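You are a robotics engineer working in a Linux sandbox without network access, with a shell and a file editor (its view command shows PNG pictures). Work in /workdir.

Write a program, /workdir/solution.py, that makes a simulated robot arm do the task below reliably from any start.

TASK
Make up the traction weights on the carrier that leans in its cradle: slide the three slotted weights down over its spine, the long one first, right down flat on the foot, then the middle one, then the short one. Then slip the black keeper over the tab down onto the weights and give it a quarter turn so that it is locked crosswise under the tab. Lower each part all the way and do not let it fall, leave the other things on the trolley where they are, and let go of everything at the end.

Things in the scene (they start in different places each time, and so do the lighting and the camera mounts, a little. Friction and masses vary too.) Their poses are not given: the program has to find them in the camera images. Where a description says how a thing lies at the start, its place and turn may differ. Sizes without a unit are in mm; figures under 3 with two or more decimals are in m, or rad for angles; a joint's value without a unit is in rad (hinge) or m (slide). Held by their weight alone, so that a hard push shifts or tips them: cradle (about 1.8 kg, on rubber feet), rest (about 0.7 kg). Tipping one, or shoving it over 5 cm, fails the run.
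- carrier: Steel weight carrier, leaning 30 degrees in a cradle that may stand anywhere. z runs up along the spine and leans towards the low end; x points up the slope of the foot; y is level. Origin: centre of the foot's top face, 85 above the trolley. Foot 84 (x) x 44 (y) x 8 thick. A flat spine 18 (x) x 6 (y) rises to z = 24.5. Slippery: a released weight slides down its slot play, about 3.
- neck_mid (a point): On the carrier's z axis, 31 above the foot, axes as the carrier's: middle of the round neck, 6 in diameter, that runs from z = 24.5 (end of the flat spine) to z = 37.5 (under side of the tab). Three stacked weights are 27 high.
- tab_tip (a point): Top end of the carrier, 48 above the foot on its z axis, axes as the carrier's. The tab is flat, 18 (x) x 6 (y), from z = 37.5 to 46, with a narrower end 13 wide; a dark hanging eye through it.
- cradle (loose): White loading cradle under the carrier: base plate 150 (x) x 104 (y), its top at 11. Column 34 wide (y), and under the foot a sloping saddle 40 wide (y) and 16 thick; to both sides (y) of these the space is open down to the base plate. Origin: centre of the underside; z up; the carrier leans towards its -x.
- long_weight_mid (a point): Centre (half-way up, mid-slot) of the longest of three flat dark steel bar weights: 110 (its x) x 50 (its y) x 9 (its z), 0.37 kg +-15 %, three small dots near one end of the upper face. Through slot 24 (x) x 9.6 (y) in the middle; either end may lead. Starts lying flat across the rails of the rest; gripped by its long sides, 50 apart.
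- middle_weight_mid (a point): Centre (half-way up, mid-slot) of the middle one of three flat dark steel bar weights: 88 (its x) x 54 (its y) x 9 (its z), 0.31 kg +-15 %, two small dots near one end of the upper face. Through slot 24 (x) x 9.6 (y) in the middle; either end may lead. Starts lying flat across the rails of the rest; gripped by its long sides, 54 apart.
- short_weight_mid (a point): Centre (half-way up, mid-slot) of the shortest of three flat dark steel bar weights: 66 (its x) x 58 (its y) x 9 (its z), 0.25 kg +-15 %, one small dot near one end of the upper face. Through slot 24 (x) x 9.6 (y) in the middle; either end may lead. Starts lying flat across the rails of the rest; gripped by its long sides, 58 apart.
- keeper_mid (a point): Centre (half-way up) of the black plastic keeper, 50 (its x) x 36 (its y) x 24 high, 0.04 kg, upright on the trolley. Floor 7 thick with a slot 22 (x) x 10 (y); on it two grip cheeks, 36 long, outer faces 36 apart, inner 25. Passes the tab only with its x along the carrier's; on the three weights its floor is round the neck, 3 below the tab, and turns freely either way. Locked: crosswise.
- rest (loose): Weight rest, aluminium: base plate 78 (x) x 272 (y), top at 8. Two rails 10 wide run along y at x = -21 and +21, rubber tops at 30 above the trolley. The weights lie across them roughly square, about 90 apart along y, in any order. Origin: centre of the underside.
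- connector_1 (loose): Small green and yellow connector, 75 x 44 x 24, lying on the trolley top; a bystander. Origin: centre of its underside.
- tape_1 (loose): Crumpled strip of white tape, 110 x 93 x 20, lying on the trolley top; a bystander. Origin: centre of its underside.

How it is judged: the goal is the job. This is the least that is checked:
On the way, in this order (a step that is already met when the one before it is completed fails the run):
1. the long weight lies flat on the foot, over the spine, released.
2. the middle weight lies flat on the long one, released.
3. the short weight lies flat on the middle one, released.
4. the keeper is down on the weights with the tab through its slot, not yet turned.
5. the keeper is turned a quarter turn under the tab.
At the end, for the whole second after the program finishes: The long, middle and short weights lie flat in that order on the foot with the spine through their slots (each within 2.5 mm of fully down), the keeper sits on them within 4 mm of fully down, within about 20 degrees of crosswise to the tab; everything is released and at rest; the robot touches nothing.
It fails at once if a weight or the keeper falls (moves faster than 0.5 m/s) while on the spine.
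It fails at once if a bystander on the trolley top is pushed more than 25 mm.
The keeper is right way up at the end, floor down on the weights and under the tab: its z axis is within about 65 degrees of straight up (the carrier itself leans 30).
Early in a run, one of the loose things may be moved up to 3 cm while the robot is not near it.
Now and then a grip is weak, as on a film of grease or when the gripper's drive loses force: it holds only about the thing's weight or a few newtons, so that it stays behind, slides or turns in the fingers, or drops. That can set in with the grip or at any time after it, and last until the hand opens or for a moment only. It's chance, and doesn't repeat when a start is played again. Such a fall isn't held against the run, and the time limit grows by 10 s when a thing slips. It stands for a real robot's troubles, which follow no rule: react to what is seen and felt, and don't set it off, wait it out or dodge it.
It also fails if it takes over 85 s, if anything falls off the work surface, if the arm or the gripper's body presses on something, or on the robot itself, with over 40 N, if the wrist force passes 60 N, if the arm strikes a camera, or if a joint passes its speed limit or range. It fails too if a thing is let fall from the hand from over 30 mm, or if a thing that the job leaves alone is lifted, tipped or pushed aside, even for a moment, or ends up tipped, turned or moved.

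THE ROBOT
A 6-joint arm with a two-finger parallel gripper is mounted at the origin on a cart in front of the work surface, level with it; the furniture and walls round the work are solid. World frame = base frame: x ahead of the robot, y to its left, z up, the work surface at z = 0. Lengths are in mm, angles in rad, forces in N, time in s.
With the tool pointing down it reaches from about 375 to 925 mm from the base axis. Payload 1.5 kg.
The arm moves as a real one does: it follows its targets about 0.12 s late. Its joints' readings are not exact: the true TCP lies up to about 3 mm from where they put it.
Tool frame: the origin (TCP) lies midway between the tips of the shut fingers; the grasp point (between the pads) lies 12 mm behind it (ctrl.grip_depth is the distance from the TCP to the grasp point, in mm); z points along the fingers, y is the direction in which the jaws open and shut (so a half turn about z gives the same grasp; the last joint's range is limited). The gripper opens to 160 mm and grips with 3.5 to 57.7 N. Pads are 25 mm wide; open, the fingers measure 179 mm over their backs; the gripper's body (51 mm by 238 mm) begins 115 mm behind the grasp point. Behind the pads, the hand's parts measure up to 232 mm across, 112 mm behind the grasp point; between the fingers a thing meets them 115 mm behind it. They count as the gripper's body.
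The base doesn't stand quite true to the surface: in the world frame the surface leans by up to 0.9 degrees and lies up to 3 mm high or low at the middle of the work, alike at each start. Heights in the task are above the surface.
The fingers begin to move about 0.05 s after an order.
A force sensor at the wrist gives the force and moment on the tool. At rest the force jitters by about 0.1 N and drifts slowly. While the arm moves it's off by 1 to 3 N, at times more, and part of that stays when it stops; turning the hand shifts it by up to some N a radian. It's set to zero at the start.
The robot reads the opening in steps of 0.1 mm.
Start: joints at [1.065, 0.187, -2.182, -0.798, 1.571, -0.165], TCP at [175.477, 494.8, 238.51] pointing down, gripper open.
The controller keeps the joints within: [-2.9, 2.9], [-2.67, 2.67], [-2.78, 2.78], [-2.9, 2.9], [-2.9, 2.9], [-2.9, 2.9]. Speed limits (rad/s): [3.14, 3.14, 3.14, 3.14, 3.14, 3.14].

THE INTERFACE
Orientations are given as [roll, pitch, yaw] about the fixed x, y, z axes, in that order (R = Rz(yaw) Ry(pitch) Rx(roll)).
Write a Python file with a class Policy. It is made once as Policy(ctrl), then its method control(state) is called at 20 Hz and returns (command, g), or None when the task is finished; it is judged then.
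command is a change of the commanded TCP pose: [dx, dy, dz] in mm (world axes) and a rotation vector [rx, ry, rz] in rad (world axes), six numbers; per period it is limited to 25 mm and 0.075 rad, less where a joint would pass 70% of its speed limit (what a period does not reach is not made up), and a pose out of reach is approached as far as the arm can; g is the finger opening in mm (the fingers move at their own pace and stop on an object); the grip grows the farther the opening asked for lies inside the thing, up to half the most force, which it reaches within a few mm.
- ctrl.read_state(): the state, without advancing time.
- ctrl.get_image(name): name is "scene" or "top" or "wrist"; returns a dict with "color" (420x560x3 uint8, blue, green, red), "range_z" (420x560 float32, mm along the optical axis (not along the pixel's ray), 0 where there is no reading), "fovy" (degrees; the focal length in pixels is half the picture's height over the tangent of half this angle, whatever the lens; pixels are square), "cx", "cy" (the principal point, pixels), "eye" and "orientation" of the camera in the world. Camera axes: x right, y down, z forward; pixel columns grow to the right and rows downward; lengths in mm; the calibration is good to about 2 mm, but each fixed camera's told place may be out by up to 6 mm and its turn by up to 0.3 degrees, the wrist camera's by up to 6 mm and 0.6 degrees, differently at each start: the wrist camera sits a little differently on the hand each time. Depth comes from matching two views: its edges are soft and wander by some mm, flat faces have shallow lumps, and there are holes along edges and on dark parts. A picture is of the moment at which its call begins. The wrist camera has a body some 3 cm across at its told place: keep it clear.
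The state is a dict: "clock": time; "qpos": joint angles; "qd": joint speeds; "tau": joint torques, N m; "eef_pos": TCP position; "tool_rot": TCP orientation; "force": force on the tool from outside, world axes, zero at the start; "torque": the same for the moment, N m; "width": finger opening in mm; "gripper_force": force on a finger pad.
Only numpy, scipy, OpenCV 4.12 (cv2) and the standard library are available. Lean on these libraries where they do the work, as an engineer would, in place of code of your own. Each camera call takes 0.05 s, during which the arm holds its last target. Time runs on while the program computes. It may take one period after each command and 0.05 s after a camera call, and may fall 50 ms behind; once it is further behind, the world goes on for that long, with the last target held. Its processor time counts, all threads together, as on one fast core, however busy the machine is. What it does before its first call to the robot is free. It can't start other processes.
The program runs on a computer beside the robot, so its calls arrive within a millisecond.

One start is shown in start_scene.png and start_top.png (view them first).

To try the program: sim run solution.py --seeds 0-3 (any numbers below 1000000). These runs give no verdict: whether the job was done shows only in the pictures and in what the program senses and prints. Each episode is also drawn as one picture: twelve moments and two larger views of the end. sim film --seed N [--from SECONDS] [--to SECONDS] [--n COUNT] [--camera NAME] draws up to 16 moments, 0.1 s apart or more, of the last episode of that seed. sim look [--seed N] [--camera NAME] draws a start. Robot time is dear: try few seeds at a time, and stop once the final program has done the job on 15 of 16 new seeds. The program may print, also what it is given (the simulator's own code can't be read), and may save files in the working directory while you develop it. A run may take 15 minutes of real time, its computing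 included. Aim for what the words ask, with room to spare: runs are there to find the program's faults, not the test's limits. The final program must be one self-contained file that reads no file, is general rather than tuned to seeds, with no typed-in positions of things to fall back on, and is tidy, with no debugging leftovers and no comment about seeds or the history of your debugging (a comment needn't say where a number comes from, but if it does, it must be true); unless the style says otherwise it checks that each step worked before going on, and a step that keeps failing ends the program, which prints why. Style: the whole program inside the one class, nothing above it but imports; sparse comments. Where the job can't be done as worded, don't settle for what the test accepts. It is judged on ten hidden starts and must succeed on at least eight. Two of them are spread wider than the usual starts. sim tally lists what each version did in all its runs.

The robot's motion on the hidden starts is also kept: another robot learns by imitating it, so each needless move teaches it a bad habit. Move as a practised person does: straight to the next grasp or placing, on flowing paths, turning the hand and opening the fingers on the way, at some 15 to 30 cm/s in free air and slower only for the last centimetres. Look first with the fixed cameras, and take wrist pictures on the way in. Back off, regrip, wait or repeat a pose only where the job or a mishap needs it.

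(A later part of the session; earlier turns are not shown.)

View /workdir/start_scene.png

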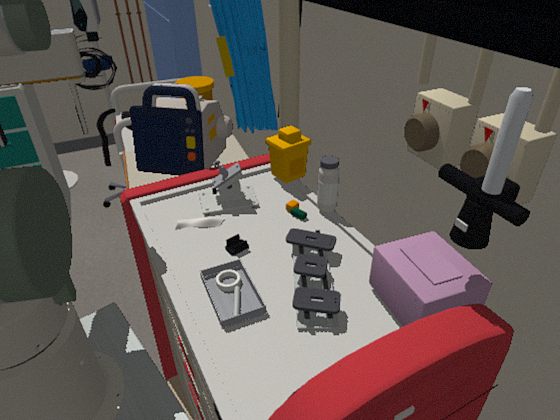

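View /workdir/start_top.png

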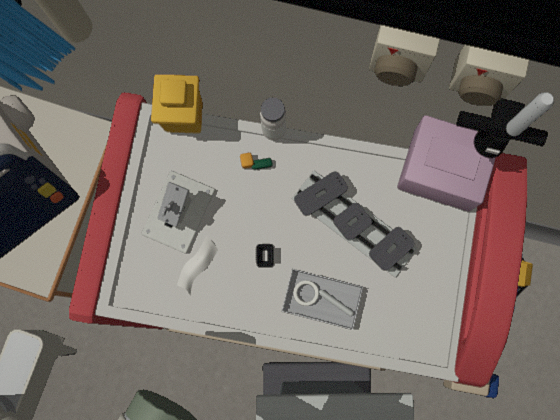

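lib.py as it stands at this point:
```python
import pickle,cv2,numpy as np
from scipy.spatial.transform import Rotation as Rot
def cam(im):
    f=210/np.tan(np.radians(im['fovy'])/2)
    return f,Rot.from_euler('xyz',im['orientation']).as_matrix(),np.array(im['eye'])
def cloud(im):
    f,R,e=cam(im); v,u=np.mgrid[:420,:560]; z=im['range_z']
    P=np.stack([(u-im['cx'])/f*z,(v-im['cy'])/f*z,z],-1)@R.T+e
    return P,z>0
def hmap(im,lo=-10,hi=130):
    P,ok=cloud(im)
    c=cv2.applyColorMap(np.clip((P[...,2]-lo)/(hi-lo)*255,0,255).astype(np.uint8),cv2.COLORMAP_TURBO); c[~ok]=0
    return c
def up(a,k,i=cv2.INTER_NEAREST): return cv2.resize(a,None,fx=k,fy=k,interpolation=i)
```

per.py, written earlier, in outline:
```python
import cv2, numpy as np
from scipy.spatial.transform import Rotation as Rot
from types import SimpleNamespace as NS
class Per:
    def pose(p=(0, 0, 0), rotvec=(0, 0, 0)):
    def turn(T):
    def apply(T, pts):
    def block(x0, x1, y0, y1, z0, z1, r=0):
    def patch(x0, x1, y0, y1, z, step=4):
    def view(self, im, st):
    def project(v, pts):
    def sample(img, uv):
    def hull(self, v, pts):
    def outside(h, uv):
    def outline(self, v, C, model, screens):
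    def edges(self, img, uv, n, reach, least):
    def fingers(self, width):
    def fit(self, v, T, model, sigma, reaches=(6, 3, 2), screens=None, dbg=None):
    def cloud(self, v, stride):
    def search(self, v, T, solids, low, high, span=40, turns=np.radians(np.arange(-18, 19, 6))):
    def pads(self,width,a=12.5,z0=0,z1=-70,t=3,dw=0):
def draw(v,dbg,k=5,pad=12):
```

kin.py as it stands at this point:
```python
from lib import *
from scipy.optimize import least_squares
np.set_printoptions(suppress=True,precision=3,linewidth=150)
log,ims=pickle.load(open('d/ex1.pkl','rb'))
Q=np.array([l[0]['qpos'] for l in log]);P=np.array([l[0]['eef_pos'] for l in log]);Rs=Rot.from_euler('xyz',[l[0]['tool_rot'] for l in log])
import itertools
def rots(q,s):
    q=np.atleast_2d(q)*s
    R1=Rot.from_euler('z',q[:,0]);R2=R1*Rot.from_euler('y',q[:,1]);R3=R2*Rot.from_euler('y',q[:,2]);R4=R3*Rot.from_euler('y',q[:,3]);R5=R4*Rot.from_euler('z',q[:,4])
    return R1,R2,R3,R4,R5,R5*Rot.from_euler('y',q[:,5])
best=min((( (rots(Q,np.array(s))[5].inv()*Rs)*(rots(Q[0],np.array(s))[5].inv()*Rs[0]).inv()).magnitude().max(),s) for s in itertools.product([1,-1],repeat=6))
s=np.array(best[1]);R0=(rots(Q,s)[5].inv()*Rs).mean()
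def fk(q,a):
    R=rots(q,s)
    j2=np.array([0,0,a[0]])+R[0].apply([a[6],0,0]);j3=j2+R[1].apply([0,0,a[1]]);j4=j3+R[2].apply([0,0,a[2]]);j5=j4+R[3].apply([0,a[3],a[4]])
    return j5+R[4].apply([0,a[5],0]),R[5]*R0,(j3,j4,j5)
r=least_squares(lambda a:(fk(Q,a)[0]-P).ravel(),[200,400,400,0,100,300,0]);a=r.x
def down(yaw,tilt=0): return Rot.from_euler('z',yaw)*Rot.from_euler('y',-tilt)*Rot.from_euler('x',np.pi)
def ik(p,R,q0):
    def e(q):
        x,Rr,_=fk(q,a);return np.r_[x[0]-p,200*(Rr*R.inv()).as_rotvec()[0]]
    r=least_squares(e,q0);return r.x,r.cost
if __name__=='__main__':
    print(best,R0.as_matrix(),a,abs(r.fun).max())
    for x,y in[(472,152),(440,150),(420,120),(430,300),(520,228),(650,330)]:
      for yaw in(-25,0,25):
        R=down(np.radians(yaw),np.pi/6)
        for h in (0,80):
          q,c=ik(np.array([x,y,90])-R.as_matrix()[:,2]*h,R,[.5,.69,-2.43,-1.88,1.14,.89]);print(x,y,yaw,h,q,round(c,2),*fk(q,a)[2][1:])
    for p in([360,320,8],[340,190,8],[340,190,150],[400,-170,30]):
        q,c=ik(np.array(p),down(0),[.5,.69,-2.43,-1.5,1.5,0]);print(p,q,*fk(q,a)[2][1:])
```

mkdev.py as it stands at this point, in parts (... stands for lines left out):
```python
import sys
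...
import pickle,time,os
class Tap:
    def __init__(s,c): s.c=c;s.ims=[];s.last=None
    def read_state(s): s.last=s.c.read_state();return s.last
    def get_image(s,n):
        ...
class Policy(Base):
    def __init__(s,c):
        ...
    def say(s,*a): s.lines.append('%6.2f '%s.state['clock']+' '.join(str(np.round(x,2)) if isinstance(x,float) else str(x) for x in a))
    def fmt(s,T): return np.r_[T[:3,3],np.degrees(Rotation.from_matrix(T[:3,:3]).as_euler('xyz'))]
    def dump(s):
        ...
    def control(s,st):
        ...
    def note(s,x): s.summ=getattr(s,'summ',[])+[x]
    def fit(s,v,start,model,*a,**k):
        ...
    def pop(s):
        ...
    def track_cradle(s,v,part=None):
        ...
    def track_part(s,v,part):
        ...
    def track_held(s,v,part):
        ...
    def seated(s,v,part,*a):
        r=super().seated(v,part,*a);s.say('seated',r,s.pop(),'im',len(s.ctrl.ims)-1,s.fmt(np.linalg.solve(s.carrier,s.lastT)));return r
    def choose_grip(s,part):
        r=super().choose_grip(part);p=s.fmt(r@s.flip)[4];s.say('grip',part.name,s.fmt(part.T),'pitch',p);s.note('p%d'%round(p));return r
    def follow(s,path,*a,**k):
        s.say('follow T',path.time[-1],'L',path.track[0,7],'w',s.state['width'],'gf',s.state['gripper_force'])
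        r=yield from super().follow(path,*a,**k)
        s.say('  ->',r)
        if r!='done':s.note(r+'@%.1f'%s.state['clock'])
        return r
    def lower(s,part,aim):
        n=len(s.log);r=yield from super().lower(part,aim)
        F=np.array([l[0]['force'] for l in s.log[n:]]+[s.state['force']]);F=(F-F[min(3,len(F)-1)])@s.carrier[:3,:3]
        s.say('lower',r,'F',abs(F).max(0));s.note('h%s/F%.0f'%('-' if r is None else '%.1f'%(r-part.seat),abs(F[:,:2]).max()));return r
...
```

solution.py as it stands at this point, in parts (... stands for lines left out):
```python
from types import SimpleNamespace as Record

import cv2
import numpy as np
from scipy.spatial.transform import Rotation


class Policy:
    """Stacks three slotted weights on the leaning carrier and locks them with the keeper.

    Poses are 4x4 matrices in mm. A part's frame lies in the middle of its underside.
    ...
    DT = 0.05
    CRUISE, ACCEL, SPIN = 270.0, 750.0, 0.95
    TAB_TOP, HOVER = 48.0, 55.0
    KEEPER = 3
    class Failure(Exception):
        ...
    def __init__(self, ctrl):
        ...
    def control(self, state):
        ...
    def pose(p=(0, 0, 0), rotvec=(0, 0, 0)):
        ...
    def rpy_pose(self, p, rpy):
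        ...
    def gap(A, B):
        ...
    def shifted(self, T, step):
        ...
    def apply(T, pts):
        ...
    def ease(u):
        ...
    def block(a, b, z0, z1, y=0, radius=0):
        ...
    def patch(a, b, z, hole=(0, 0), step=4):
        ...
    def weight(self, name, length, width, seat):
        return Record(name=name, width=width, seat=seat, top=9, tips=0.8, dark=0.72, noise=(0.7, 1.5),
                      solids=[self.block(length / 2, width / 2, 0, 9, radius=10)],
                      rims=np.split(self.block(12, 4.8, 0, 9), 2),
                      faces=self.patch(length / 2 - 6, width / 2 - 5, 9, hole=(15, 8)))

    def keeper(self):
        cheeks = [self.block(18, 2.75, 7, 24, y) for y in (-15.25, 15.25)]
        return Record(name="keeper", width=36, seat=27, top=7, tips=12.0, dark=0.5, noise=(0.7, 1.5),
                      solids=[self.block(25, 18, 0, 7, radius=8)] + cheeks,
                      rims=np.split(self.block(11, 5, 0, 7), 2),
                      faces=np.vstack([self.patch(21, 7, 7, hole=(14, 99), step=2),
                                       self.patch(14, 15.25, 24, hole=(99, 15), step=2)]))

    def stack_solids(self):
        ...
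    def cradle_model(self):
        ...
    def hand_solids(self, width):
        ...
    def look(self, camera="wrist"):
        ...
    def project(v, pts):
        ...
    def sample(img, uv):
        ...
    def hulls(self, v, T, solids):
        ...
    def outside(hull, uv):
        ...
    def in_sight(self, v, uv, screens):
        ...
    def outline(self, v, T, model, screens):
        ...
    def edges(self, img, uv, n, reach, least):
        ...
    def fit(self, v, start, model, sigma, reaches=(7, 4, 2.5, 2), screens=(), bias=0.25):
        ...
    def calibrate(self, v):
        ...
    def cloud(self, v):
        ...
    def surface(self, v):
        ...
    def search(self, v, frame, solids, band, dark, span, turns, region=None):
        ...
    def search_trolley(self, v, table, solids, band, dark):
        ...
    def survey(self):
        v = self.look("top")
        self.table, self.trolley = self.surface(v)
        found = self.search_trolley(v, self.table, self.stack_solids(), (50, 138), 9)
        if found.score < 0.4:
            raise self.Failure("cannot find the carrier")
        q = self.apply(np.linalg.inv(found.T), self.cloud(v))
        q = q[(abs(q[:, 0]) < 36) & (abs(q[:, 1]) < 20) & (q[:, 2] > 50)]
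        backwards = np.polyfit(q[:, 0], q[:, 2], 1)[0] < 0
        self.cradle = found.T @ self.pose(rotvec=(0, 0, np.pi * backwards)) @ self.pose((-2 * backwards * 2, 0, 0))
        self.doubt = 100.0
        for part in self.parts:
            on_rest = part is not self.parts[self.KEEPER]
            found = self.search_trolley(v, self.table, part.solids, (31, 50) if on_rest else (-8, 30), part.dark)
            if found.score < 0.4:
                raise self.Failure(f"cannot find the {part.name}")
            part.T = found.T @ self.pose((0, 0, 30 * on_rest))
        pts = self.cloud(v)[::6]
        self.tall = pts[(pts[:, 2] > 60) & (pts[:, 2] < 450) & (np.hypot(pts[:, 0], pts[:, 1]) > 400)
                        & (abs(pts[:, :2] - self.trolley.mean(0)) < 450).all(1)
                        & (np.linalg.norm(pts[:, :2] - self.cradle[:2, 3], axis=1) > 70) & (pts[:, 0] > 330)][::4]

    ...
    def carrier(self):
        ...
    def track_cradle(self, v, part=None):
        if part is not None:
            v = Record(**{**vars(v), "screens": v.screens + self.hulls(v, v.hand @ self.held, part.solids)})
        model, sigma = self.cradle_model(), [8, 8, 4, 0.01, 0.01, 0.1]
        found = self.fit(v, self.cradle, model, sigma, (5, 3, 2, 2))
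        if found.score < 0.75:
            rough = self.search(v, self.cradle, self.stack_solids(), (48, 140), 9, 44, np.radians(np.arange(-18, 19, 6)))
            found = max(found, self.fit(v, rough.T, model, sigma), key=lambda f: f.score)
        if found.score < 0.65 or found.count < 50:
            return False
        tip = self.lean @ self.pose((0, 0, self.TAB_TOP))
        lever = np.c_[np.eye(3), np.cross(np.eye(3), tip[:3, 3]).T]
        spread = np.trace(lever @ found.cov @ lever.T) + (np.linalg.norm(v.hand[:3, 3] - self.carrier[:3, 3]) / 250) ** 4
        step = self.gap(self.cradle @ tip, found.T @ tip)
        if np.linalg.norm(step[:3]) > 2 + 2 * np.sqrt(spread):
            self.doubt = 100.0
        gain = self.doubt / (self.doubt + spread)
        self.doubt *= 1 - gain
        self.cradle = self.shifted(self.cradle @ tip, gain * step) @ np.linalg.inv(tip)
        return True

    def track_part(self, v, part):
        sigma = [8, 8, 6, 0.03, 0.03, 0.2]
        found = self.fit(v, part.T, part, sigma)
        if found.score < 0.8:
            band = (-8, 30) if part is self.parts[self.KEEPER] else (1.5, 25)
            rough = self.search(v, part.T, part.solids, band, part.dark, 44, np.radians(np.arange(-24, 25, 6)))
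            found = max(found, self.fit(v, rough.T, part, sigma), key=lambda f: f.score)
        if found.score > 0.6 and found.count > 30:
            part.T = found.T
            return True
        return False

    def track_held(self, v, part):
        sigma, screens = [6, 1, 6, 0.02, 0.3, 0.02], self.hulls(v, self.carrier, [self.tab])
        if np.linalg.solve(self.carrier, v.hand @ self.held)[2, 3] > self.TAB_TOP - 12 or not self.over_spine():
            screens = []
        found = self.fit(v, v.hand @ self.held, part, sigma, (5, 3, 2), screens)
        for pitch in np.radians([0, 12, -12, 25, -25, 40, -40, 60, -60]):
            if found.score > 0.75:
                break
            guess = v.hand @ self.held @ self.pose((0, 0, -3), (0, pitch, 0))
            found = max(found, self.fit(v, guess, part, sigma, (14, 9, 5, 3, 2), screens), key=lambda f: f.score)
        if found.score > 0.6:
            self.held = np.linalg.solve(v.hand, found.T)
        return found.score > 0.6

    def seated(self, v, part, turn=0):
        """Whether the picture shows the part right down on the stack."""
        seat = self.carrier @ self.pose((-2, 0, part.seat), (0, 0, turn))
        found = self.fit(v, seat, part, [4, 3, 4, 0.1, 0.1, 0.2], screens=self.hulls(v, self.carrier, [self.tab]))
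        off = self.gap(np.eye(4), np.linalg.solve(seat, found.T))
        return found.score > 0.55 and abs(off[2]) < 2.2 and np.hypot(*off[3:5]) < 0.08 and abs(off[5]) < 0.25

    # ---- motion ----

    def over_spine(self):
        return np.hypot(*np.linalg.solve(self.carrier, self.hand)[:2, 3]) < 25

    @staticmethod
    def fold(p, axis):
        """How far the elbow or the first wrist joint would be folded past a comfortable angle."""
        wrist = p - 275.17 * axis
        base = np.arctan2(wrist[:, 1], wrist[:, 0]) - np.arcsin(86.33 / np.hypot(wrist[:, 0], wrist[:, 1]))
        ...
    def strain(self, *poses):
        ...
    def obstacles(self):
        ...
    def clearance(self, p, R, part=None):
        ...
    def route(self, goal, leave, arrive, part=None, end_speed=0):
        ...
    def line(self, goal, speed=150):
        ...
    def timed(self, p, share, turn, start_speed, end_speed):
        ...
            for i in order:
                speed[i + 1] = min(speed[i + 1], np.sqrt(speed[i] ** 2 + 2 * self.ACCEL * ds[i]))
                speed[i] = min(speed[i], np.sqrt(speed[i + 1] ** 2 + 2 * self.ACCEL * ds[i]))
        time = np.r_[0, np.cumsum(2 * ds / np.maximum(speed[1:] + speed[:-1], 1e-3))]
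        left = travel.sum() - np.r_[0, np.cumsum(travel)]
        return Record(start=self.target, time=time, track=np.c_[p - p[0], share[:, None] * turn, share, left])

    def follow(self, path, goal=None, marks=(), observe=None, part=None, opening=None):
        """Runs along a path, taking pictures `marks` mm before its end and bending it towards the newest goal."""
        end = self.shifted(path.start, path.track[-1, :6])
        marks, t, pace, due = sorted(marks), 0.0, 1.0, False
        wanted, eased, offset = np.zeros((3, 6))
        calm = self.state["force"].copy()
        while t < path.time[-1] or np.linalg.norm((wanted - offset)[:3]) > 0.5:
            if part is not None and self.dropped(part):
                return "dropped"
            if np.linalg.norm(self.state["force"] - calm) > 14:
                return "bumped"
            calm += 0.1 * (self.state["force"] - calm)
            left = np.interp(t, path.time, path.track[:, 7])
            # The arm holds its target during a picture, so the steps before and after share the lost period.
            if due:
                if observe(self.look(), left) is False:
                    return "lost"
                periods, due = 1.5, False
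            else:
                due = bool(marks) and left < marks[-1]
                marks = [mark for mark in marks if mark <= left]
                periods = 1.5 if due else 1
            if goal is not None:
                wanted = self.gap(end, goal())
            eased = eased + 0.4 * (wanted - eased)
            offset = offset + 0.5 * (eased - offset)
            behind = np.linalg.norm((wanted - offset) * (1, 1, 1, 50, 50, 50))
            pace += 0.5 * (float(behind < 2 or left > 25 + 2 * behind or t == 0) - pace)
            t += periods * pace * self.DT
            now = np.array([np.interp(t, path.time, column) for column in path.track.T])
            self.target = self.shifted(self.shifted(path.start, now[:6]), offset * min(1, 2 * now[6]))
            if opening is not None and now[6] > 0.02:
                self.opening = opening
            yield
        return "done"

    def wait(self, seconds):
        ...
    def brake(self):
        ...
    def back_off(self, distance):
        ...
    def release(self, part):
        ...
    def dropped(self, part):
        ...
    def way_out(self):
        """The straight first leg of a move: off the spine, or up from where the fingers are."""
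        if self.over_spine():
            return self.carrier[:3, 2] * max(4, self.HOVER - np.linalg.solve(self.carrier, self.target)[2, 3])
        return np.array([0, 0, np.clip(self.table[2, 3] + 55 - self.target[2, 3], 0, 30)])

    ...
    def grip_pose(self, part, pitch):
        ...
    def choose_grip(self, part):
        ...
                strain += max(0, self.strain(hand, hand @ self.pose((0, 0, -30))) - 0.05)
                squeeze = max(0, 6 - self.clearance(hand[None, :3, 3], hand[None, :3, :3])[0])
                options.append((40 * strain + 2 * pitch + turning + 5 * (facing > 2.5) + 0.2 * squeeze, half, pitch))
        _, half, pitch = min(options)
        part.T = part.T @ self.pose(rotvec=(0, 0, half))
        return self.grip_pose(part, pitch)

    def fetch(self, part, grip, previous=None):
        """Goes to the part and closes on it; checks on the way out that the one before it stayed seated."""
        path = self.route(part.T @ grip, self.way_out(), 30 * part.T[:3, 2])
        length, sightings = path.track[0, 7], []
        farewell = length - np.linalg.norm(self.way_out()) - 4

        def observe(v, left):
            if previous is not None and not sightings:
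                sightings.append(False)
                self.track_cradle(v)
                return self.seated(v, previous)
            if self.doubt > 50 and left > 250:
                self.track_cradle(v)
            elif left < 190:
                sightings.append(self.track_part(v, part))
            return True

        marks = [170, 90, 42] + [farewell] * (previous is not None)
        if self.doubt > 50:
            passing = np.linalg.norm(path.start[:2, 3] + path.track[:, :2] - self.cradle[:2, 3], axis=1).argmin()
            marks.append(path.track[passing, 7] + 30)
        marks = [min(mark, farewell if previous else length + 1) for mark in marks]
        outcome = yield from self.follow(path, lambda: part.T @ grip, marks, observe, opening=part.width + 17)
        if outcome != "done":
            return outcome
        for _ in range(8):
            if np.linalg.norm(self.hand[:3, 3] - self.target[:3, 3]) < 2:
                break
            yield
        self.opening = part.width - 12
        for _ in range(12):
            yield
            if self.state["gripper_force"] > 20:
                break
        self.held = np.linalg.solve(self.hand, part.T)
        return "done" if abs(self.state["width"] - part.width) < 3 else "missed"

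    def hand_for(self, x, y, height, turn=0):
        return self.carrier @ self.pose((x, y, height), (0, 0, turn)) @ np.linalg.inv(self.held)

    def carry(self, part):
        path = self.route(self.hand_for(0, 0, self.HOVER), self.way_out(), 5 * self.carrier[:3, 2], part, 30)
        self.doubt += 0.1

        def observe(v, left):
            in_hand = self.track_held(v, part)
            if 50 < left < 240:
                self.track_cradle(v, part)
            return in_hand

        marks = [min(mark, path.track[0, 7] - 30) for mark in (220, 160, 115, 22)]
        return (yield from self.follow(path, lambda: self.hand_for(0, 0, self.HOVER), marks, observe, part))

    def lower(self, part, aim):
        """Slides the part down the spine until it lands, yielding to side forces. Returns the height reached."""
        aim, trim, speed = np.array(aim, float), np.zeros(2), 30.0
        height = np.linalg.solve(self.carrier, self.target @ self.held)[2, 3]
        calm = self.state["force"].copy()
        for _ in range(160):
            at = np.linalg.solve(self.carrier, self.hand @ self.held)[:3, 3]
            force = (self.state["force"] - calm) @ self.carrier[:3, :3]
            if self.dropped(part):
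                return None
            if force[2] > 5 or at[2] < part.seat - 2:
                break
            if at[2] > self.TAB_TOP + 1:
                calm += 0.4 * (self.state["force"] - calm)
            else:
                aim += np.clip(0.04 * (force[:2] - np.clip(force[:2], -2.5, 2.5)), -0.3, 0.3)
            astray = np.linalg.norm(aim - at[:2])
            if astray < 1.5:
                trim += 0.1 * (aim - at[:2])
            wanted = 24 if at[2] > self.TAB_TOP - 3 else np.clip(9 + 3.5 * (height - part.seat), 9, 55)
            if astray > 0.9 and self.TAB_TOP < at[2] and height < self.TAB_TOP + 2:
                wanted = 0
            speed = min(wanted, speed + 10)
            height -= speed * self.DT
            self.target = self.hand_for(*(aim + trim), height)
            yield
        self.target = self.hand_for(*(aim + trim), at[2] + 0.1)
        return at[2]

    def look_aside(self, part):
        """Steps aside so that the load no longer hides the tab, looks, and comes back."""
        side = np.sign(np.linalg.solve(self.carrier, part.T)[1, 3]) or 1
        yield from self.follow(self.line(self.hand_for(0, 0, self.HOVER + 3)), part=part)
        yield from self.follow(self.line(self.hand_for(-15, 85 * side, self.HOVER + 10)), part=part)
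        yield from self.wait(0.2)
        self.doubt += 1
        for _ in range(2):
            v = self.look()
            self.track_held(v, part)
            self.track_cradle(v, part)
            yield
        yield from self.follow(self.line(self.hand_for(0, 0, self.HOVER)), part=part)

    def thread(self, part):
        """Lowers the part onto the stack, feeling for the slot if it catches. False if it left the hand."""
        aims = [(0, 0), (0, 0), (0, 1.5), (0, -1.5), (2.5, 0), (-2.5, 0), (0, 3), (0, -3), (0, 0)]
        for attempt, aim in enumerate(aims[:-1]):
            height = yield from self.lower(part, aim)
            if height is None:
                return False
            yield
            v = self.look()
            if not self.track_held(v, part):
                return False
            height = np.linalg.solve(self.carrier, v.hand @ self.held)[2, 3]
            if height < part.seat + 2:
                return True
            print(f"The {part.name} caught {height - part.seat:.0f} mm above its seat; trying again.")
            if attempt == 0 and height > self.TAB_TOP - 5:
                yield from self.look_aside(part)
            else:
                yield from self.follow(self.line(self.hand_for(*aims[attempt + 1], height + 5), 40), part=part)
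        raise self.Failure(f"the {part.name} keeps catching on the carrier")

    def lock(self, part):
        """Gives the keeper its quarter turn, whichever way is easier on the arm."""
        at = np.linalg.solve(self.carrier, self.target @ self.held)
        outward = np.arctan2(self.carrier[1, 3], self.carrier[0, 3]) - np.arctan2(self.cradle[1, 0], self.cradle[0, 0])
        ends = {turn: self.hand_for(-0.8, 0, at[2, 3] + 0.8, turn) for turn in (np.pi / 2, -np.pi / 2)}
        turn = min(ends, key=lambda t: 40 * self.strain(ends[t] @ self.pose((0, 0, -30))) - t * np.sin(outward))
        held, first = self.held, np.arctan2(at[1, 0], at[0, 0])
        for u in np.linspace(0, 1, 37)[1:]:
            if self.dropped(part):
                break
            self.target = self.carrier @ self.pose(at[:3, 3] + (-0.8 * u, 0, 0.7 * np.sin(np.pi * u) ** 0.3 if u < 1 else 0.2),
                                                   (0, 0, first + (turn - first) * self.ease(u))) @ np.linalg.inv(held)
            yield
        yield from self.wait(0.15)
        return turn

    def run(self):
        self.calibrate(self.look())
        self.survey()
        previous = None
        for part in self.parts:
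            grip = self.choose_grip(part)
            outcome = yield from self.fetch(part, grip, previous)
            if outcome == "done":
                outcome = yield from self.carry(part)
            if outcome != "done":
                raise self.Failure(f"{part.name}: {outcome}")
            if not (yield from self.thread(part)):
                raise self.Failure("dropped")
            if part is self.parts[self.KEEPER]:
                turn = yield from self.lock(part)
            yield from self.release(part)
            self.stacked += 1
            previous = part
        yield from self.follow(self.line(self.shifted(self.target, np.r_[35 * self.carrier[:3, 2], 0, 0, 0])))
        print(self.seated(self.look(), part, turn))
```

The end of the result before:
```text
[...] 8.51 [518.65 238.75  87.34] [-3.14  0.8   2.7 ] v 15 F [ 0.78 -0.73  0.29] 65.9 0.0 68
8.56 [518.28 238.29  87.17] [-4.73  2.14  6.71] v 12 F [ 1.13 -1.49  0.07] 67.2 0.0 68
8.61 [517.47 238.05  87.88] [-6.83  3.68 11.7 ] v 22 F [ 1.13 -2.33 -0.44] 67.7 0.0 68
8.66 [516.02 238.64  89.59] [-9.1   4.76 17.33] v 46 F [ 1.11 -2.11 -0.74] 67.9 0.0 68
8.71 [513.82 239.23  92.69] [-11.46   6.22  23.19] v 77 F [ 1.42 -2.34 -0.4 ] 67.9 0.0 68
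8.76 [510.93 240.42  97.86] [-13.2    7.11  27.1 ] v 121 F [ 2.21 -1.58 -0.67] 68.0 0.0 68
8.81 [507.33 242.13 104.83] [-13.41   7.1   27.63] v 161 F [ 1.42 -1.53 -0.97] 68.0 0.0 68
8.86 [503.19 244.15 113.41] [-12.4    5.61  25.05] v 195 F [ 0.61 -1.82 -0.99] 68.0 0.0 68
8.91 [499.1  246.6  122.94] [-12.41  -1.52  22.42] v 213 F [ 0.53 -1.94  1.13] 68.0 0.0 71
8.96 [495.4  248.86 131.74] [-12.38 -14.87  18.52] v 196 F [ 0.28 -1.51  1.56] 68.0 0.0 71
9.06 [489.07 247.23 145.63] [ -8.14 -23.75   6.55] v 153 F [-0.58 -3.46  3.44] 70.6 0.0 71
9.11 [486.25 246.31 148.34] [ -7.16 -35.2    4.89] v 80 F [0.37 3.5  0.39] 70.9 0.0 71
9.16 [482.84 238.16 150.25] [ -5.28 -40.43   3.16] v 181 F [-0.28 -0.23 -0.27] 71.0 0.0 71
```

```bash
cd /workdir; cat > vi.py <<'E'
from lib import *
import sys
from per import mosaic
d=pickle.load(open(f'd/r_{sys.argv[1]}.pkl','rb'));o=[]
full=len(sys.argv)>3
for i in map(int,sys.argv[2].split(',')):
    w=d['ims'][i][2];s=np.s_[:,:] if full else np.s_[130:380,110:340]
    z=cv2.applyColorMap(np.clip((w['range_z']-170)/(200)*255,0,255).astype(np.uint8),cv2.COLORMAP_TURBO)
    c=cv2.convertScaleAbs(w['color'],alpha=1.2)
    o.append(c if full else up(np.vstack([c[s],z[s]]),2,cv2.INTER_CUBIC))
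cv2.imwrite('d/a.png',mosaic(o,1680 if full else 1840))
E
python3 vi.py 316427 8,9,10,11,17,18,36,37
cat > touch.txt <<'E'
    def run(s):
        s.calibrate(s.look());s.survey();part=s.parts[0];grip=s.choose_grip(part)
        up=s.pose((0,0,25))
        yield from s.follow(s.route(part.T@up@grip,s.way_out(),np.array([0,0,30.])),lambda:part.T@up@grip,[150,60],lambda v,l:s.track_part(v,part),opening=70)
        yield from s.wait(.3);s.track_part(s.look(),part);s.opening=28
        yield from s.follow(s.line(part.T@s.pose((0,0,13))@s.flip));yield from s.wait(.3)
        F=s.state['force'].copy();h=13
        while h>5:
            h-=.15;s.target=part.T@s.pose((0,0,h))@s.flip;yield
            f=(s.state['force']-F)[2];print('%.2f:%.1f'%(np.linalg.solve(part.T,s.hand)[2,3]-9,f),end=' ')
            if f>6:break
E
python3 mkdev.py touch.txt; sim run dev.py --seeds 1-2
```

View /workdir/d/a.png

```text
seed 1: ran (7.57 s, 0.17 s of it while the program computed)
  peaks (forces smoothed over 0.04 s; joint_speed as a share of its limit): {'wrist_N': 13.94, 'joint_speed': 0.2}
  printed:
    3.82:0.3 3.87:0.2 3.81:0.1 3.85:0.2 3.99:0.1 4.09:0.1 4.08:0.5 3.87:0.4 3.53:0.5 3.22:0.4 2.95:0.5 2.71:0.4 2.49:0.7 2.29:0.6 2.11:0.4 1.93:0.5 1.76:0.6 1.59:0.7 1.43:0.4 1.27:0.5 1.11:0.4 0.95:0.4 0.80:0.3 0.64:0.5 0.48:0.3 0.32:0.4 0.17:0.3 0.01:0.4 -0.05:2.3 -0.10:4.1 -0.12:6.0 -0.13:8.4 log 316149 qmin [-2.45 -1.34] q6 -0.17 1.0 cradle [599.08 271.4   15.  ] | p0
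seed 2: ran (7.31 s, 0.16 s of it while the program computed)
  peaks (forces smoothed over 0.04 s; joint_speed as a share of its limit): {'wrist_N': 11.85, 'joint_speed': 0.21}
  printed:
    3.83:-0.0 3.85:0.1 3.89:0.1 4.01:0.1 4.12:0.2 4.08:0.3 3.84:0.2 3.55:0.2 3.28:-0.1 3.03:-0.4 2.80:-0.3 2.59:-0.2 2.40:-0.3 2.22:-0.3 2.04:-0.2 1.88:-0.3 1.71:-0.1 1.55:-0.0 1.39:-0.1 1.24:-0.2 1.08:-0.1 0.92:0.1 0.76:-0.2 0.63:-0.0 0.52:0.1 0.39:-0.1 0.25:0.0 0.10:0.2 -0.04:0.1 -0.19:0.1 -0.34:0.1 -0.41:2.4 -0.45:4.6 -0.48:6.6 log 302768 qmin [-2.59 -1.62] q6 -0.17 0.52 cradle [538.99 308.01   3.  ] | p0
seed 1 drawn, picture: /workdir/pics/film_12_1.png
seed 2 drawn, picture: /workdir/pics/film_12_2.png
2 run
```

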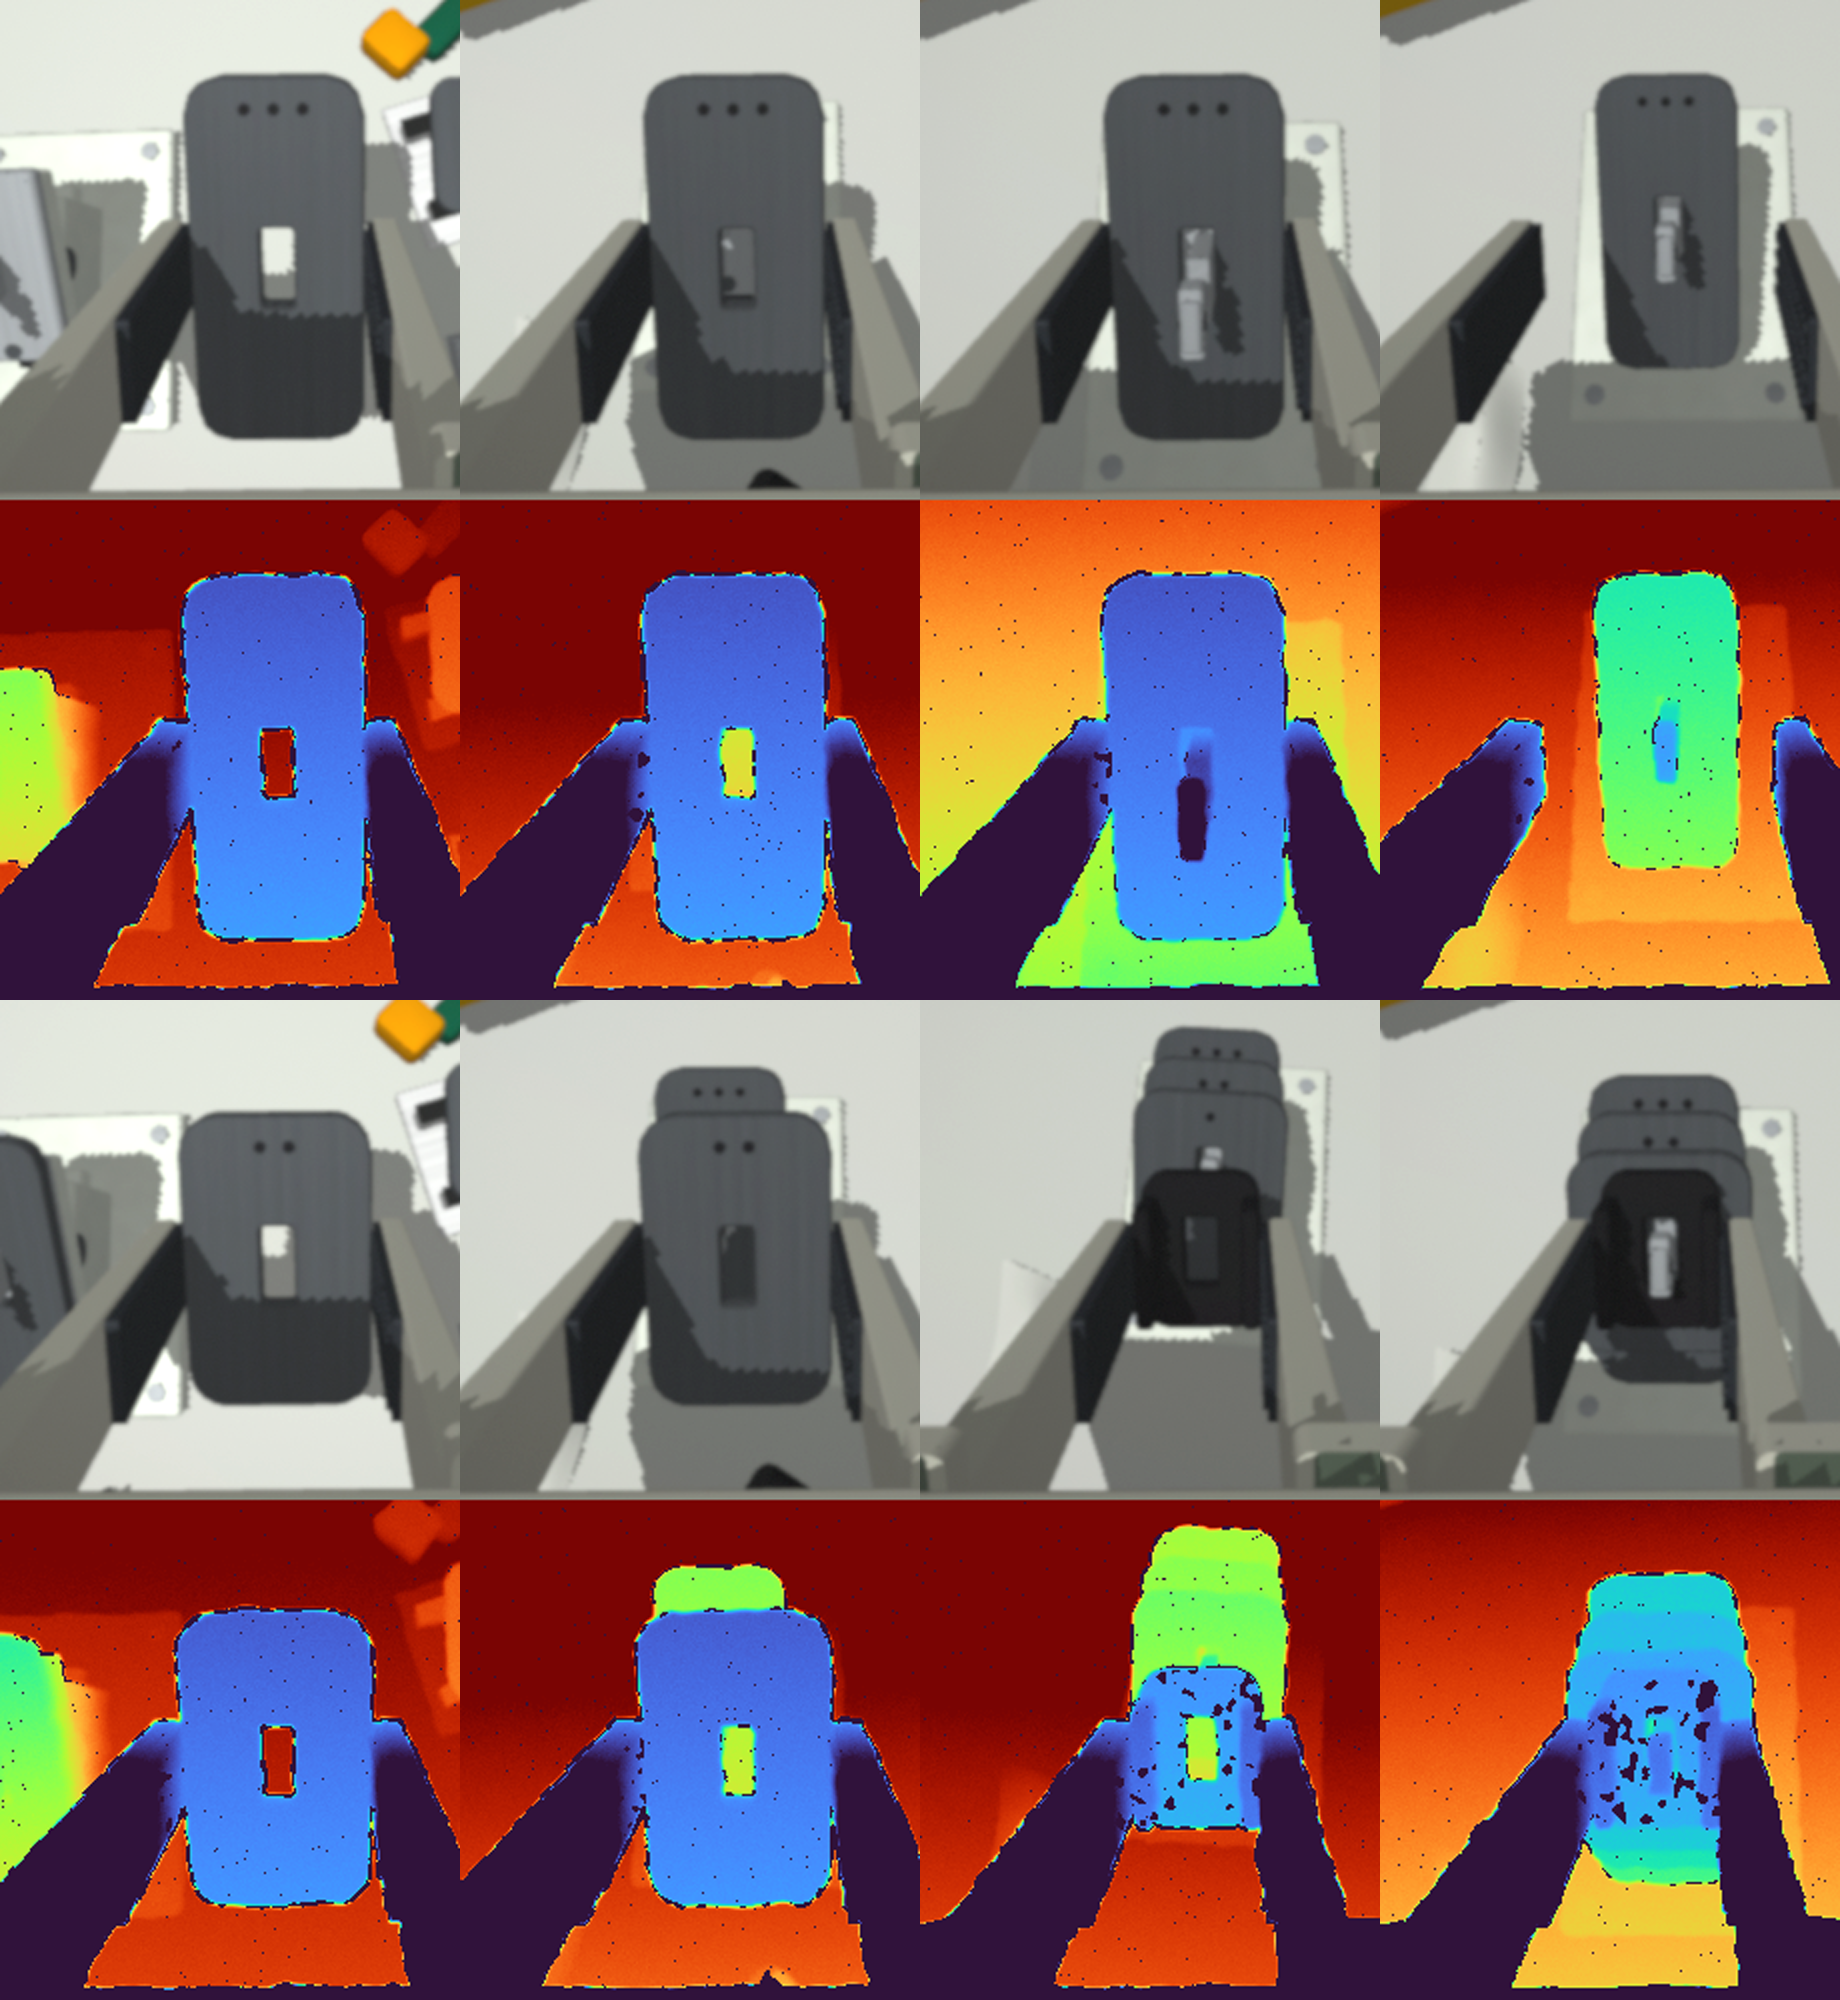

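```bash
cd /workdir; python3 - <<'E'
s=open('solution.py').read()
def rep(a,b,new):
    global s
    i=s.index(a);j=s.index(b,i) if b else len(s);s=s[:i]+new+s[j:]
def sub(a,b):
    global s
    assert s.count(a)==1,a;s=s.replace(a,b)
rep("        self.cradle = found.T @","        self.doubt = 100.0\n        for part","        self.cradle = found.T @ self.pose((4, 0, 0), (0, 0, np.pi)) if backwards else found.T\n")
rep("        pts = self.cloud(v)[::6]","    @property",'''        pts = self.cloud(v)[::24]
        scenery = (np.hypot(pts[:, 0], pts[:, 1]) > 400) & (np.linalg.norm(pts[:, :2] - self.hand[:2, 3], axis=1) > 200)
        self.tall = pts[scenery & (pts[:, 2] > 60) & (pts[:, 2] < 450)
                        & (np.linalg.norm(pts[:, :2] - self.cradle[:2, 3], axis=1) > 70)]

''')
sub("self.carrier[:3, 3]) / 250) ** 4","(self.cradle @ tip)[:3, 3]) / 140) ** 4")
sub("np.linalg.norm(step[:3]) > 2 + 2 * np.sqrt(spread)","np.linalg.norm(step[:3]) > 1.6 + 1.5 * np.sqrt(spread)")
sub("sigma = [8, 8, 6, 0.03, 0.03, 0.2]","sigma = [8, 8, 6, 0.05, 0.05, 0.2]")
sub("    # ---- motion ----\n",'''    def on_spine(self, v, part):
        """Looks for the part anywhere along the spine."""
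        screens = self.hulls(v, self.carrier, [self.tab])
        found = max((self.fit(v, self.carrier @ self.pose((-2, 0, h), (0, 0, turn)), part, [4, 4, 6, 0.2, 0.2, 0.3],
                              (10, 6, 3, 2), screens)
                     for h in np.arange(part.seat, self.TAB_TOP + 4, 7)
                     for turn in ((0, 0.5, -0.5, 1, -1, 1.57) if part.is_keeper and h < 30 else (0,))),
                    key=lambda f: f.score)
        if found.score > 0.7 and found.count > 40:
            part.T = found.T
            return True
        return False

    def on_trolley(self, v, part, close):
        """Looks for a fallen part all over the trolley, lying level or leaning on something."""
        pts = self.cloud(v)
        if (abs(pts[:, 2]) < 12).sum() < 3000:
            return False
        table = self.surface(v)[0]
        for other in self.parts[self.parts.index(part) + 1:]:
            q = self.apply(np.linalg.inv(other.T), pts)
            v.shade[(abs(q[:, :2]) < other.solids[0].max(0)[:2] + 3).all(1) & (q[:, 2] < other.top + 7)] = 9
        rough = self.search_trolley(v, table, part.solids, (-8 if part.is_keeper else 4, 65), part.dark)
        q = self.apply(np.linalg.inv(rough.T), pts)
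        q = q[(abs(q[:, :2]) < part.solids[0].max(0)[:2] - 7).all(1) & (v.shade < part.dark) & (q[:, 2] < 65)]
        if rough.score < 0.4 or len(q) < 30:
            return False
        plane = least_squares(lambda c: q[:, :2] @ c[:2] + c[2] - q[:, 2], (0, 0, np.median(q[:, 2])), loss="cauchy").x
        T = rough.T @ self.pose((0, 0, plane[2]), np.arctan((plane[1], -plane[0], 0))) @ self.pose((0, 0, -part.top))
        if close:
            found = self.fit(v, T, part, [8, 8, 6, 0.2, 0.2, 0.2], (10, 6, 3, 2))
            if found.score < 0.65:
                return False
            T = found.T
        part.T = T
        return True

    # ---- motion ----
''')
sub("from scipy.spatial","from scipy.optimize import least_squares\nfrom scipy.spatial")
sub("Record(name=name, width","Record(name=name, is_keeper=False, width")
sub('Record(name="keeper", width','Record(name="keeper", is_keeper=True, width')
sub("on_rest = part is not self.parts[self.KEEPER]","on_rest = not part.is_keeper")
sub("if part is self.parts[self.KEEPER] else (1.5","if part.is_keeper else (1.5")
rep("    def follow(","    def wait(",'''    def follow(self, path, goal=None, marks=(), observe=None, part=None, opening=None):
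        """Runs along a path, taking pictures `marks` mm before its end and bending it towards the newest goal."""
        end = self.shifted(path.start, path.track[-1, :6])
        t, pace = 0.0, 1.0
        wanted, eased, offset = np.zeros((3, 6))
        calm = self.state["force"].copy()
        while t < path.time[-1] or np.linalg.norm((wanted - offset)[:3]) > 0.5:
            if part is not None and self.dropped(part):
                return "slipped out of the fingers"
            if np.linalg.norm(self.state["force"] - calm) > 14:
                return "met an obstacle"
            calm += 0.1 * (self.state["force"] - calm)
            left = np.interp(t, path.time, path.track[:, 7])
            if any(mark > left for mark in marks):
                marks = [mark for mark in marks if mark <= left]
                if not observe(self.look(), last=not marks):
                    return "was not seen where expected"
            if goal is not None:
                wanted = self.gap(end, goal())
            eased = eased + 0.4 * (wanted - eased)
            offset = offset + 0.5 * (eased - offset)
            behind = np.linalg.norm((wanted - offset) * (1, 1, 1, 50, 50, 50))
            pace += 0.5 * (float(behind < 2 or left > 25 + 2 * behind or t == 0) - pace)
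            t += pace * self.DT
            now = np.array([np.interp(t, path.time, column) for column in path.track.T])
            self.target = self.shifted(self.shifted(path.start, now[:6]), offset * min(1, 2 * now[6]))
            if opening is not None and now[6] > 0.02:
                self.opening = opening
            yield
        return None

''')
rep("    def fetch(","    def hand_for(",'''    def fetch(self, part):
        """Goes to the part and closes on it. Returns what went wrong, if anything."""
        if self.on_axis(part.T):
            grip = self.grip_pose(part, 0)
            part.T = min((part.T, part.T @ self.pose(rotvec=(0, 0, np.pi))), key=lambda T: -T[:3, 0] @ self.hand[:3, 0])
        else:
            grip = self.choose_grip(part)
        path = self.route(part.T @ grip, self.way_out(), 30 * part.T[:3, 2])
        sightings = []

        def observe(v, last):
            sightings.append(self.track_part(v, part))
            return any(sightings) or not last

        trouble = yield from self.follow(path, lambda: part.T @ grip, (min(125, 0.6 * path.track[0, 7]), 42), observe,
                                         opening=part.width + 17)
        if trouble:
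            return trouble
        for _ in range(8):
            if np.linalg.norm(self.hand[:3, 3] - self.target[:3, 3]) < 2:
                break
            yield
        self.opening = part.width - 12
        for _ in range(8):
            yield
            if self.state["gripper_force"] > 20:
                break
        self.held = np.linalg.solve(self.hand, part.T)
        return None if abs(self.state["width"] - part.width) < 3 else "was missed"

''')
rep("    def carry(","    def look_aside(",'''    def carry(self, part):
        path = self.route(self.hand_for(0, 0, self.HOVER), self.way_out(), 5 * self.carrier[:3, 2], part, 30)
        self.doubt += 0.05

        def observe(v, last):
            self.track_held(v, part)
            if not last:
                self.track_cradle(v, part)
            return True

        marks = [min(mark, path.track[0, 7] - 30) for mark in (200, 105, 20)]
        return (yield from self.follow(path, lambda: self.hand_for(0, 0, self.HOVER), marks, observe, part))

    def lower(self, part, aim):
        """Slides the part down the spine until it lands, yielding to side forces."""
        aim, trim, speed = np.array(aim, float), np.zeros(2), 30.0
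        height = np.linalg.solve(self.carrier, self.target @ self.held)[2, 3]
        calm = self.state["force"].copy()
        for _ in range(160):
            at = np.linalg.solve(self.carrier, self.hand @ self.held)[:3, 3]
            force = (self.state["force"] - calm) @ self.carrier[:3, :3]
            if self.dropped(part) or force[2] > 5 or at[2] < part.seat - 2:
                break
            if at[2] > self.TAB_TOP + 1:
                calm += 0.4 * (self.state["force"] - calm)
            else:
                aim += np.clip(0.04 * (force[:2] - np.clip(force[:2], -2.5, 2.5)), -0.3, 0.3)
            astray = np.linalg.norm(aim - at[:2])
            if astray < 1.5:
                trim += 0.1 * (aim - at[:2])
            # Slow where the slot meets the tab and the shoulder of the spine, and at the seat.
            wanted = min(np.interp(height, (21, 22, 26, 31, 40, 44, 50, 55), (40, 20, 20, 50, 50, 17, 17, 30)),
                         max(9, 8 + 4 * (height - part.seat)))
            if astray > 0.9 and self.TAB_TOP < at[2] and height < self.TAB_TOP + 2:
                wanted = 0
            speed = min(wanted, speed + 12)
            height -= speed * self.DT
            self.target = self.hand_for(*(aim + trim), height)
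            yield
        self.target = self.hand_for(*(aim + trim), at[2] + 0.3)
        yield

''')
rep("    def thread(","    def lock(",'''    def thread(self, part):
        """Lowers the part onto the stack, feeling for the slot if it catches."""
        aims = [(0, 0), (0, 0), (0, 1.5), (0, -1.5), (2.5, 0), (-2.5, 0), (0, 3), (0, -3), (0, 0)]
        for attempt, aim in enumerate(aims[:-1]):
            yield from self.lower(part, aim)
            v = self.look()
            if self.dropped(part):
                return "slipped out of the fingers"
            self.track_held(v, part)
            height = np.linalg.solve(self.carrier, v.hand @ self.held)[2, 3]
            if height < part.seat + 2:
                return None
            print(f"The {part.name} stopped {height - part.seat:.0f} mm above its seat; trying again.")
            if height < 30:
                self.doubt += 1
                self.track_cradle(v)
            if attempt == 0 and height > self.TAB_TOP - 5:
                yield from self.look_aside(part)
            else:
                yield from self.follow(self.line(self.hand_for(*aims[attempt + 1], height + 4), 40), part=part)
        raise self.Failure(f"the {part.name} keeps catching on the carrier")

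''')
rep("    def lock(",None,'''    def lock(self, part):
        """Turns the keeper crosswise, whichever way is easier on the arm."""
        at = np.linalg.solve(self.carrier, self.target @ self.held)
        first = np.arctan2(at[1, 0], at[0, 0])
        outward = np.arctan2(self.carrier[1, 3], self.carrier[0, 3]) - np.arctan2(self.cradle[1, 0], self.cradle[0, 0])
        last = min((np.pi / 2, -np.pi / 2), key=lambda turn: 5 * abs(turn - first) - turn * np.sin(outward)
                   + 40 * self.strain(self.hand_for(0, 0, at[2, 3] + 25, turn)))
        for u in np.linspace(0, 1, 8 + int(18 * abs(last - first)))[1:]:
            if self.dropped(part):
                return
            self.target = self.hand_for(at[0, 3] * (1 - u) - 0.8 * u, at[1, 3] * (1 - u), at[2, 3] + min(0.5, 4 * u),
                                        first + (last - first) * self.ease(u))
            yield
        yield from self.wait(0.15)

    def place(self, part):
        """One try at the whole step. Returns what went wrong, if anything."""
        trouble = yield from self.fetch(part)
        if not trouble and not self.on_axis(part.T):
            trouble = yield from self.carry(part)
        if trouble:
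            return trouble
        if not (part.is_keeper and np.linalg.solve(self.carrier, self.hand @ self.held)[2, 3] < part.seat + 2):
            trouble = yield from self.thread(part)
        if part.is_keeper and not trouble:
            yield from self.lock(part)
        yield from self.release(part)
        return None if self.confirm(part) else trouble or "is not seated"

    def confirm(self, part):
        v = self.look()
        if not self.seated(v, part, np.pi / 2 * part.is_keeper):
            return False
        self.stacked += 1
        if not part.is_keeper:
            self.doubt += 1
            self.track_cradle(v)
        return True

    def recover(self, part, trouble):
        """Frees the hand after a mishap and finds the part again. True if it turns out to be in its place."""
        yield from self.brake()
        if trouble == "met an obstacle":
            yield from self.back_off(25)
            if self.state["gripper_force"] > 2:
                raise self.Failure(f"the hand met an obstacle while carrying the {part.name}")
        self.opening = part.width + 18
        yield from self.wait(0.3)
        for attempt in range(3):
            v = self.look()
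            if np.linalg.norm(self.hand[:2, 3] - self.carrier[:2, 3]) < 150:
                if self.confirm(part):
                    return True
                if self.on_spine(v, part):
                    return False
            if self.track_part(v, part) or self.on_trolley(v, part, True):
                return False
            for camera in ("top", "scene") if attempt else ():
                if self.on_trolley(self.look(camera), part, False):
                    return False
            above = self.pose(self.target[:3, 3] * (1, 1, 0) + (0, 0, 200), (0, 0, np.arctan2(*self.target[1::-1, 0]))) @ self.flip
            if attempt:
                above = self.pose(rotvec=(0, 0, 0.6 * np.sign(0.3 - np.arctan2(*above[1::-1, 3])))) @ above
            yield from self.follow(self.route(above, self.way_out(), np.zeros(3)))
            yield from self.wait(0.15)
        raise self.Failure(f"cannot find the {part.name} again")

    def run(self):
        self.calibrate(self.look())
        self.survey()
        for part in self.parts:
            for _ in range(5):
                trouble = yield from self.place(part)
                if not trouble:
                    break
                print(f"The {part.name} {trouble}.")
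                if (yield from self.recover(part, trouble)):
                    break
            else:
                raise self.Failure(f"the {part.name} could not be placed in five tries")
        yield from self.follow(self.line(self.shifted(self.target, np.r_[40 * self.carrier[:3, 2], 0, 0, 0])))
''')
sub('''    def over_spine(self):
        return np.hypot(*np.linalg.solve(self.carrier, self.hand)[:2, 3]) < 25
''','''    def on_axis(self, T):
        x, y, z = np.linalg.solve(self.carrier, T)[:3, 3]
        return np.hypot(x, y) < 25 and -5 < z < 80
''')
s=s.replace("self.over_spine()","self.on_axis(self.hand)")
open('solution.py','w').write(s)
s=open('mkdev.py').read()
s=s.replace("if r!='done':s.note(r+","if r:s.note(r[:7]+").replace("s.say('lower',r,","r=np.linalg.solve(s.carrier,s.hand@s.held)[2,3];s.say('lower',r,").replace("abs(F[:,:2]).max()));return r","abs(F[:,:2]).max()))")
s=s.replace("    def choose_grip(s,part):","""    def confirm(s,part):
        old=s.carrier;r=super().confirm(part);s.note('e'+str(np.linalg.solve(old,s.carrier@s.pose((0,0,46)))[:2,3].round(1)).replace(' ','',1) if r else 'unconfirmed');return r
    def on_trolley(s,v,part,c):
        r=super().on_trolley(v,part,c);s.say('on_trolley',r,s.pop(),'im',len(s.ctrl.ims)-1,s.fmt(part.T));return r
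    def on_spine(s,v,part):
        r=super().on_spine(v,part);s.say('on_spine',r,s.pop(),'im',len(s.ctrl.ims)-1,s.fmt(part.T));return r
    def choose_grip(s,part):""")
open('mkdev.py','w').write(s)
E
python3 mkdev.py; sim run dev.py --seeds 1-6
```

```text
seed 1: ran (37.13 s, 0.17 s of it while the program computed)
  peaks (forces smoothed over 0.04 s; joint_speed as a share of its limit): {'wrist_N': 18.46, 'joint_speed': 0.42}
  printed:
    The long weight stopped 58 mm above its seat; trying again.
    log 316149 qmin [-2.63 -2.36] q6 -1.54 1.0 cradle [586.45 243.3   12.78] | p0 h58.1/F3 met an @6.6 h-0.5/F2 e[-0.  0.2] p0 h-0.3/F2 e[-0.6-0.1] p0 h-0.2/F3 e[0.5 -0.4] p0 h-0.2/F3 e[-0. 0.]
seed 2: ran (33.38 s, 0.13 s of it while the program computed)
  peaks (forces smoothed over 0.04 s; joint_speed as a share of its limit): {'wrist_N': 11.71, 'joint_speed': 0.43}
  printed:
    log 302768 qmin [-2.7  -2.25] q6 -1.12 0.52 cradle [521.52 304.76  -1.63] | p0 h-0.7/F2 e[-1.8-1.7] p0 h-0.2/F2 e[-0.3-0.5] p0 h-0.7/F1 e[-0.2-0.1] p0 h2.7/F3 e[-0. 0.]
seed 3: stopped at 8.08 s: the arm or the gripper's body pressed on something with over 40 N (8.08 s, 0.15 s of it while the program computed)
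  peaks (forces smoothed over 0.04 s; joint_speed as a share of its limit): {'wrist_N': 8.76, 'joint_speed': 0.51}
  printed:
    The long weight stopped 48 mm above its seat; trying again.
seed 4: ran (31.22 s, 0.17 s of it while the program computed)
  peaks (forces smoothed over 0.04 s; joint_speed as a share of its limit): {'wrist_N': 10.37, 'joint_speed': 0.42}
  printed:
    log 318297 qmin [-2.53 -2.01] q6 -1.09 0.79 cradle [578.83 337.61  -2.02] | p0 h-0.4/F2 e[-0.5 0.2] p0 h-0.1/F2 e[-0.2 0.1] p0 h-0.2/F2 e[0. -0.] p0 h-0.1/F2 e[0.0.]
seed 5: stopped at 12.71 s: the arm or the gripper's body pressed on something with over 40 N (12.71 s, 0.17 s of it while the program computed)
  peaks (forces smoothed over 0.04 s; joint_speed as a share of its limit): {'wrist_N': 56.46, 'joint_speed': 0.66}
  printed:
    The long weight stopped 44 mm above its seat; trying again.
    The long weight stopped 47 mm above its seat; trying again.
    The long weight stopped 46 mm above its seat; trying again.
    The long weight stopped 46 mm above its seat; trying again.
    The long weight stopped 13 mm above its seat; trying again.
    The long weight stopped 15 mm above its seat; trying again.
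seed 6: ran (34.56 s, 0.16 s of it while the program computed)
  peaks (forces smoothed over 0.04 s; joint_speed as a share of its limit): {'wrist_N': 8.37, 'joint_speed': 0.43}
  printed:
    log 300868 qmin [-2.63 -1.96] q6 -0.99 1.78 cradle [584.32 312.69  -7.68] | p0 h-0.3/F2 e[0.9 -0.5] p0 h-0.2/F2 e[-0.2-0.3] p0 h-0.3/F1 e[0.1 -0.1] p0 h-0.2/F1 e[0. -0.]
seed 1 drawn, picture: /workdir/pics/film_18_1.png
seed 2 drawn, picture: /workdir/pics/film_18_2.png
seed 3 drawn, picture: /workdir/pics/film_18_3.png
seed 4 drawn, picture: /workdir/pics/film_18_4.png
seed 5 drawn, picture: /workdir/pics/film_18_5.png
seed 6 drawn, picture: /workdir/pics/film_18_6.png
6 run
```

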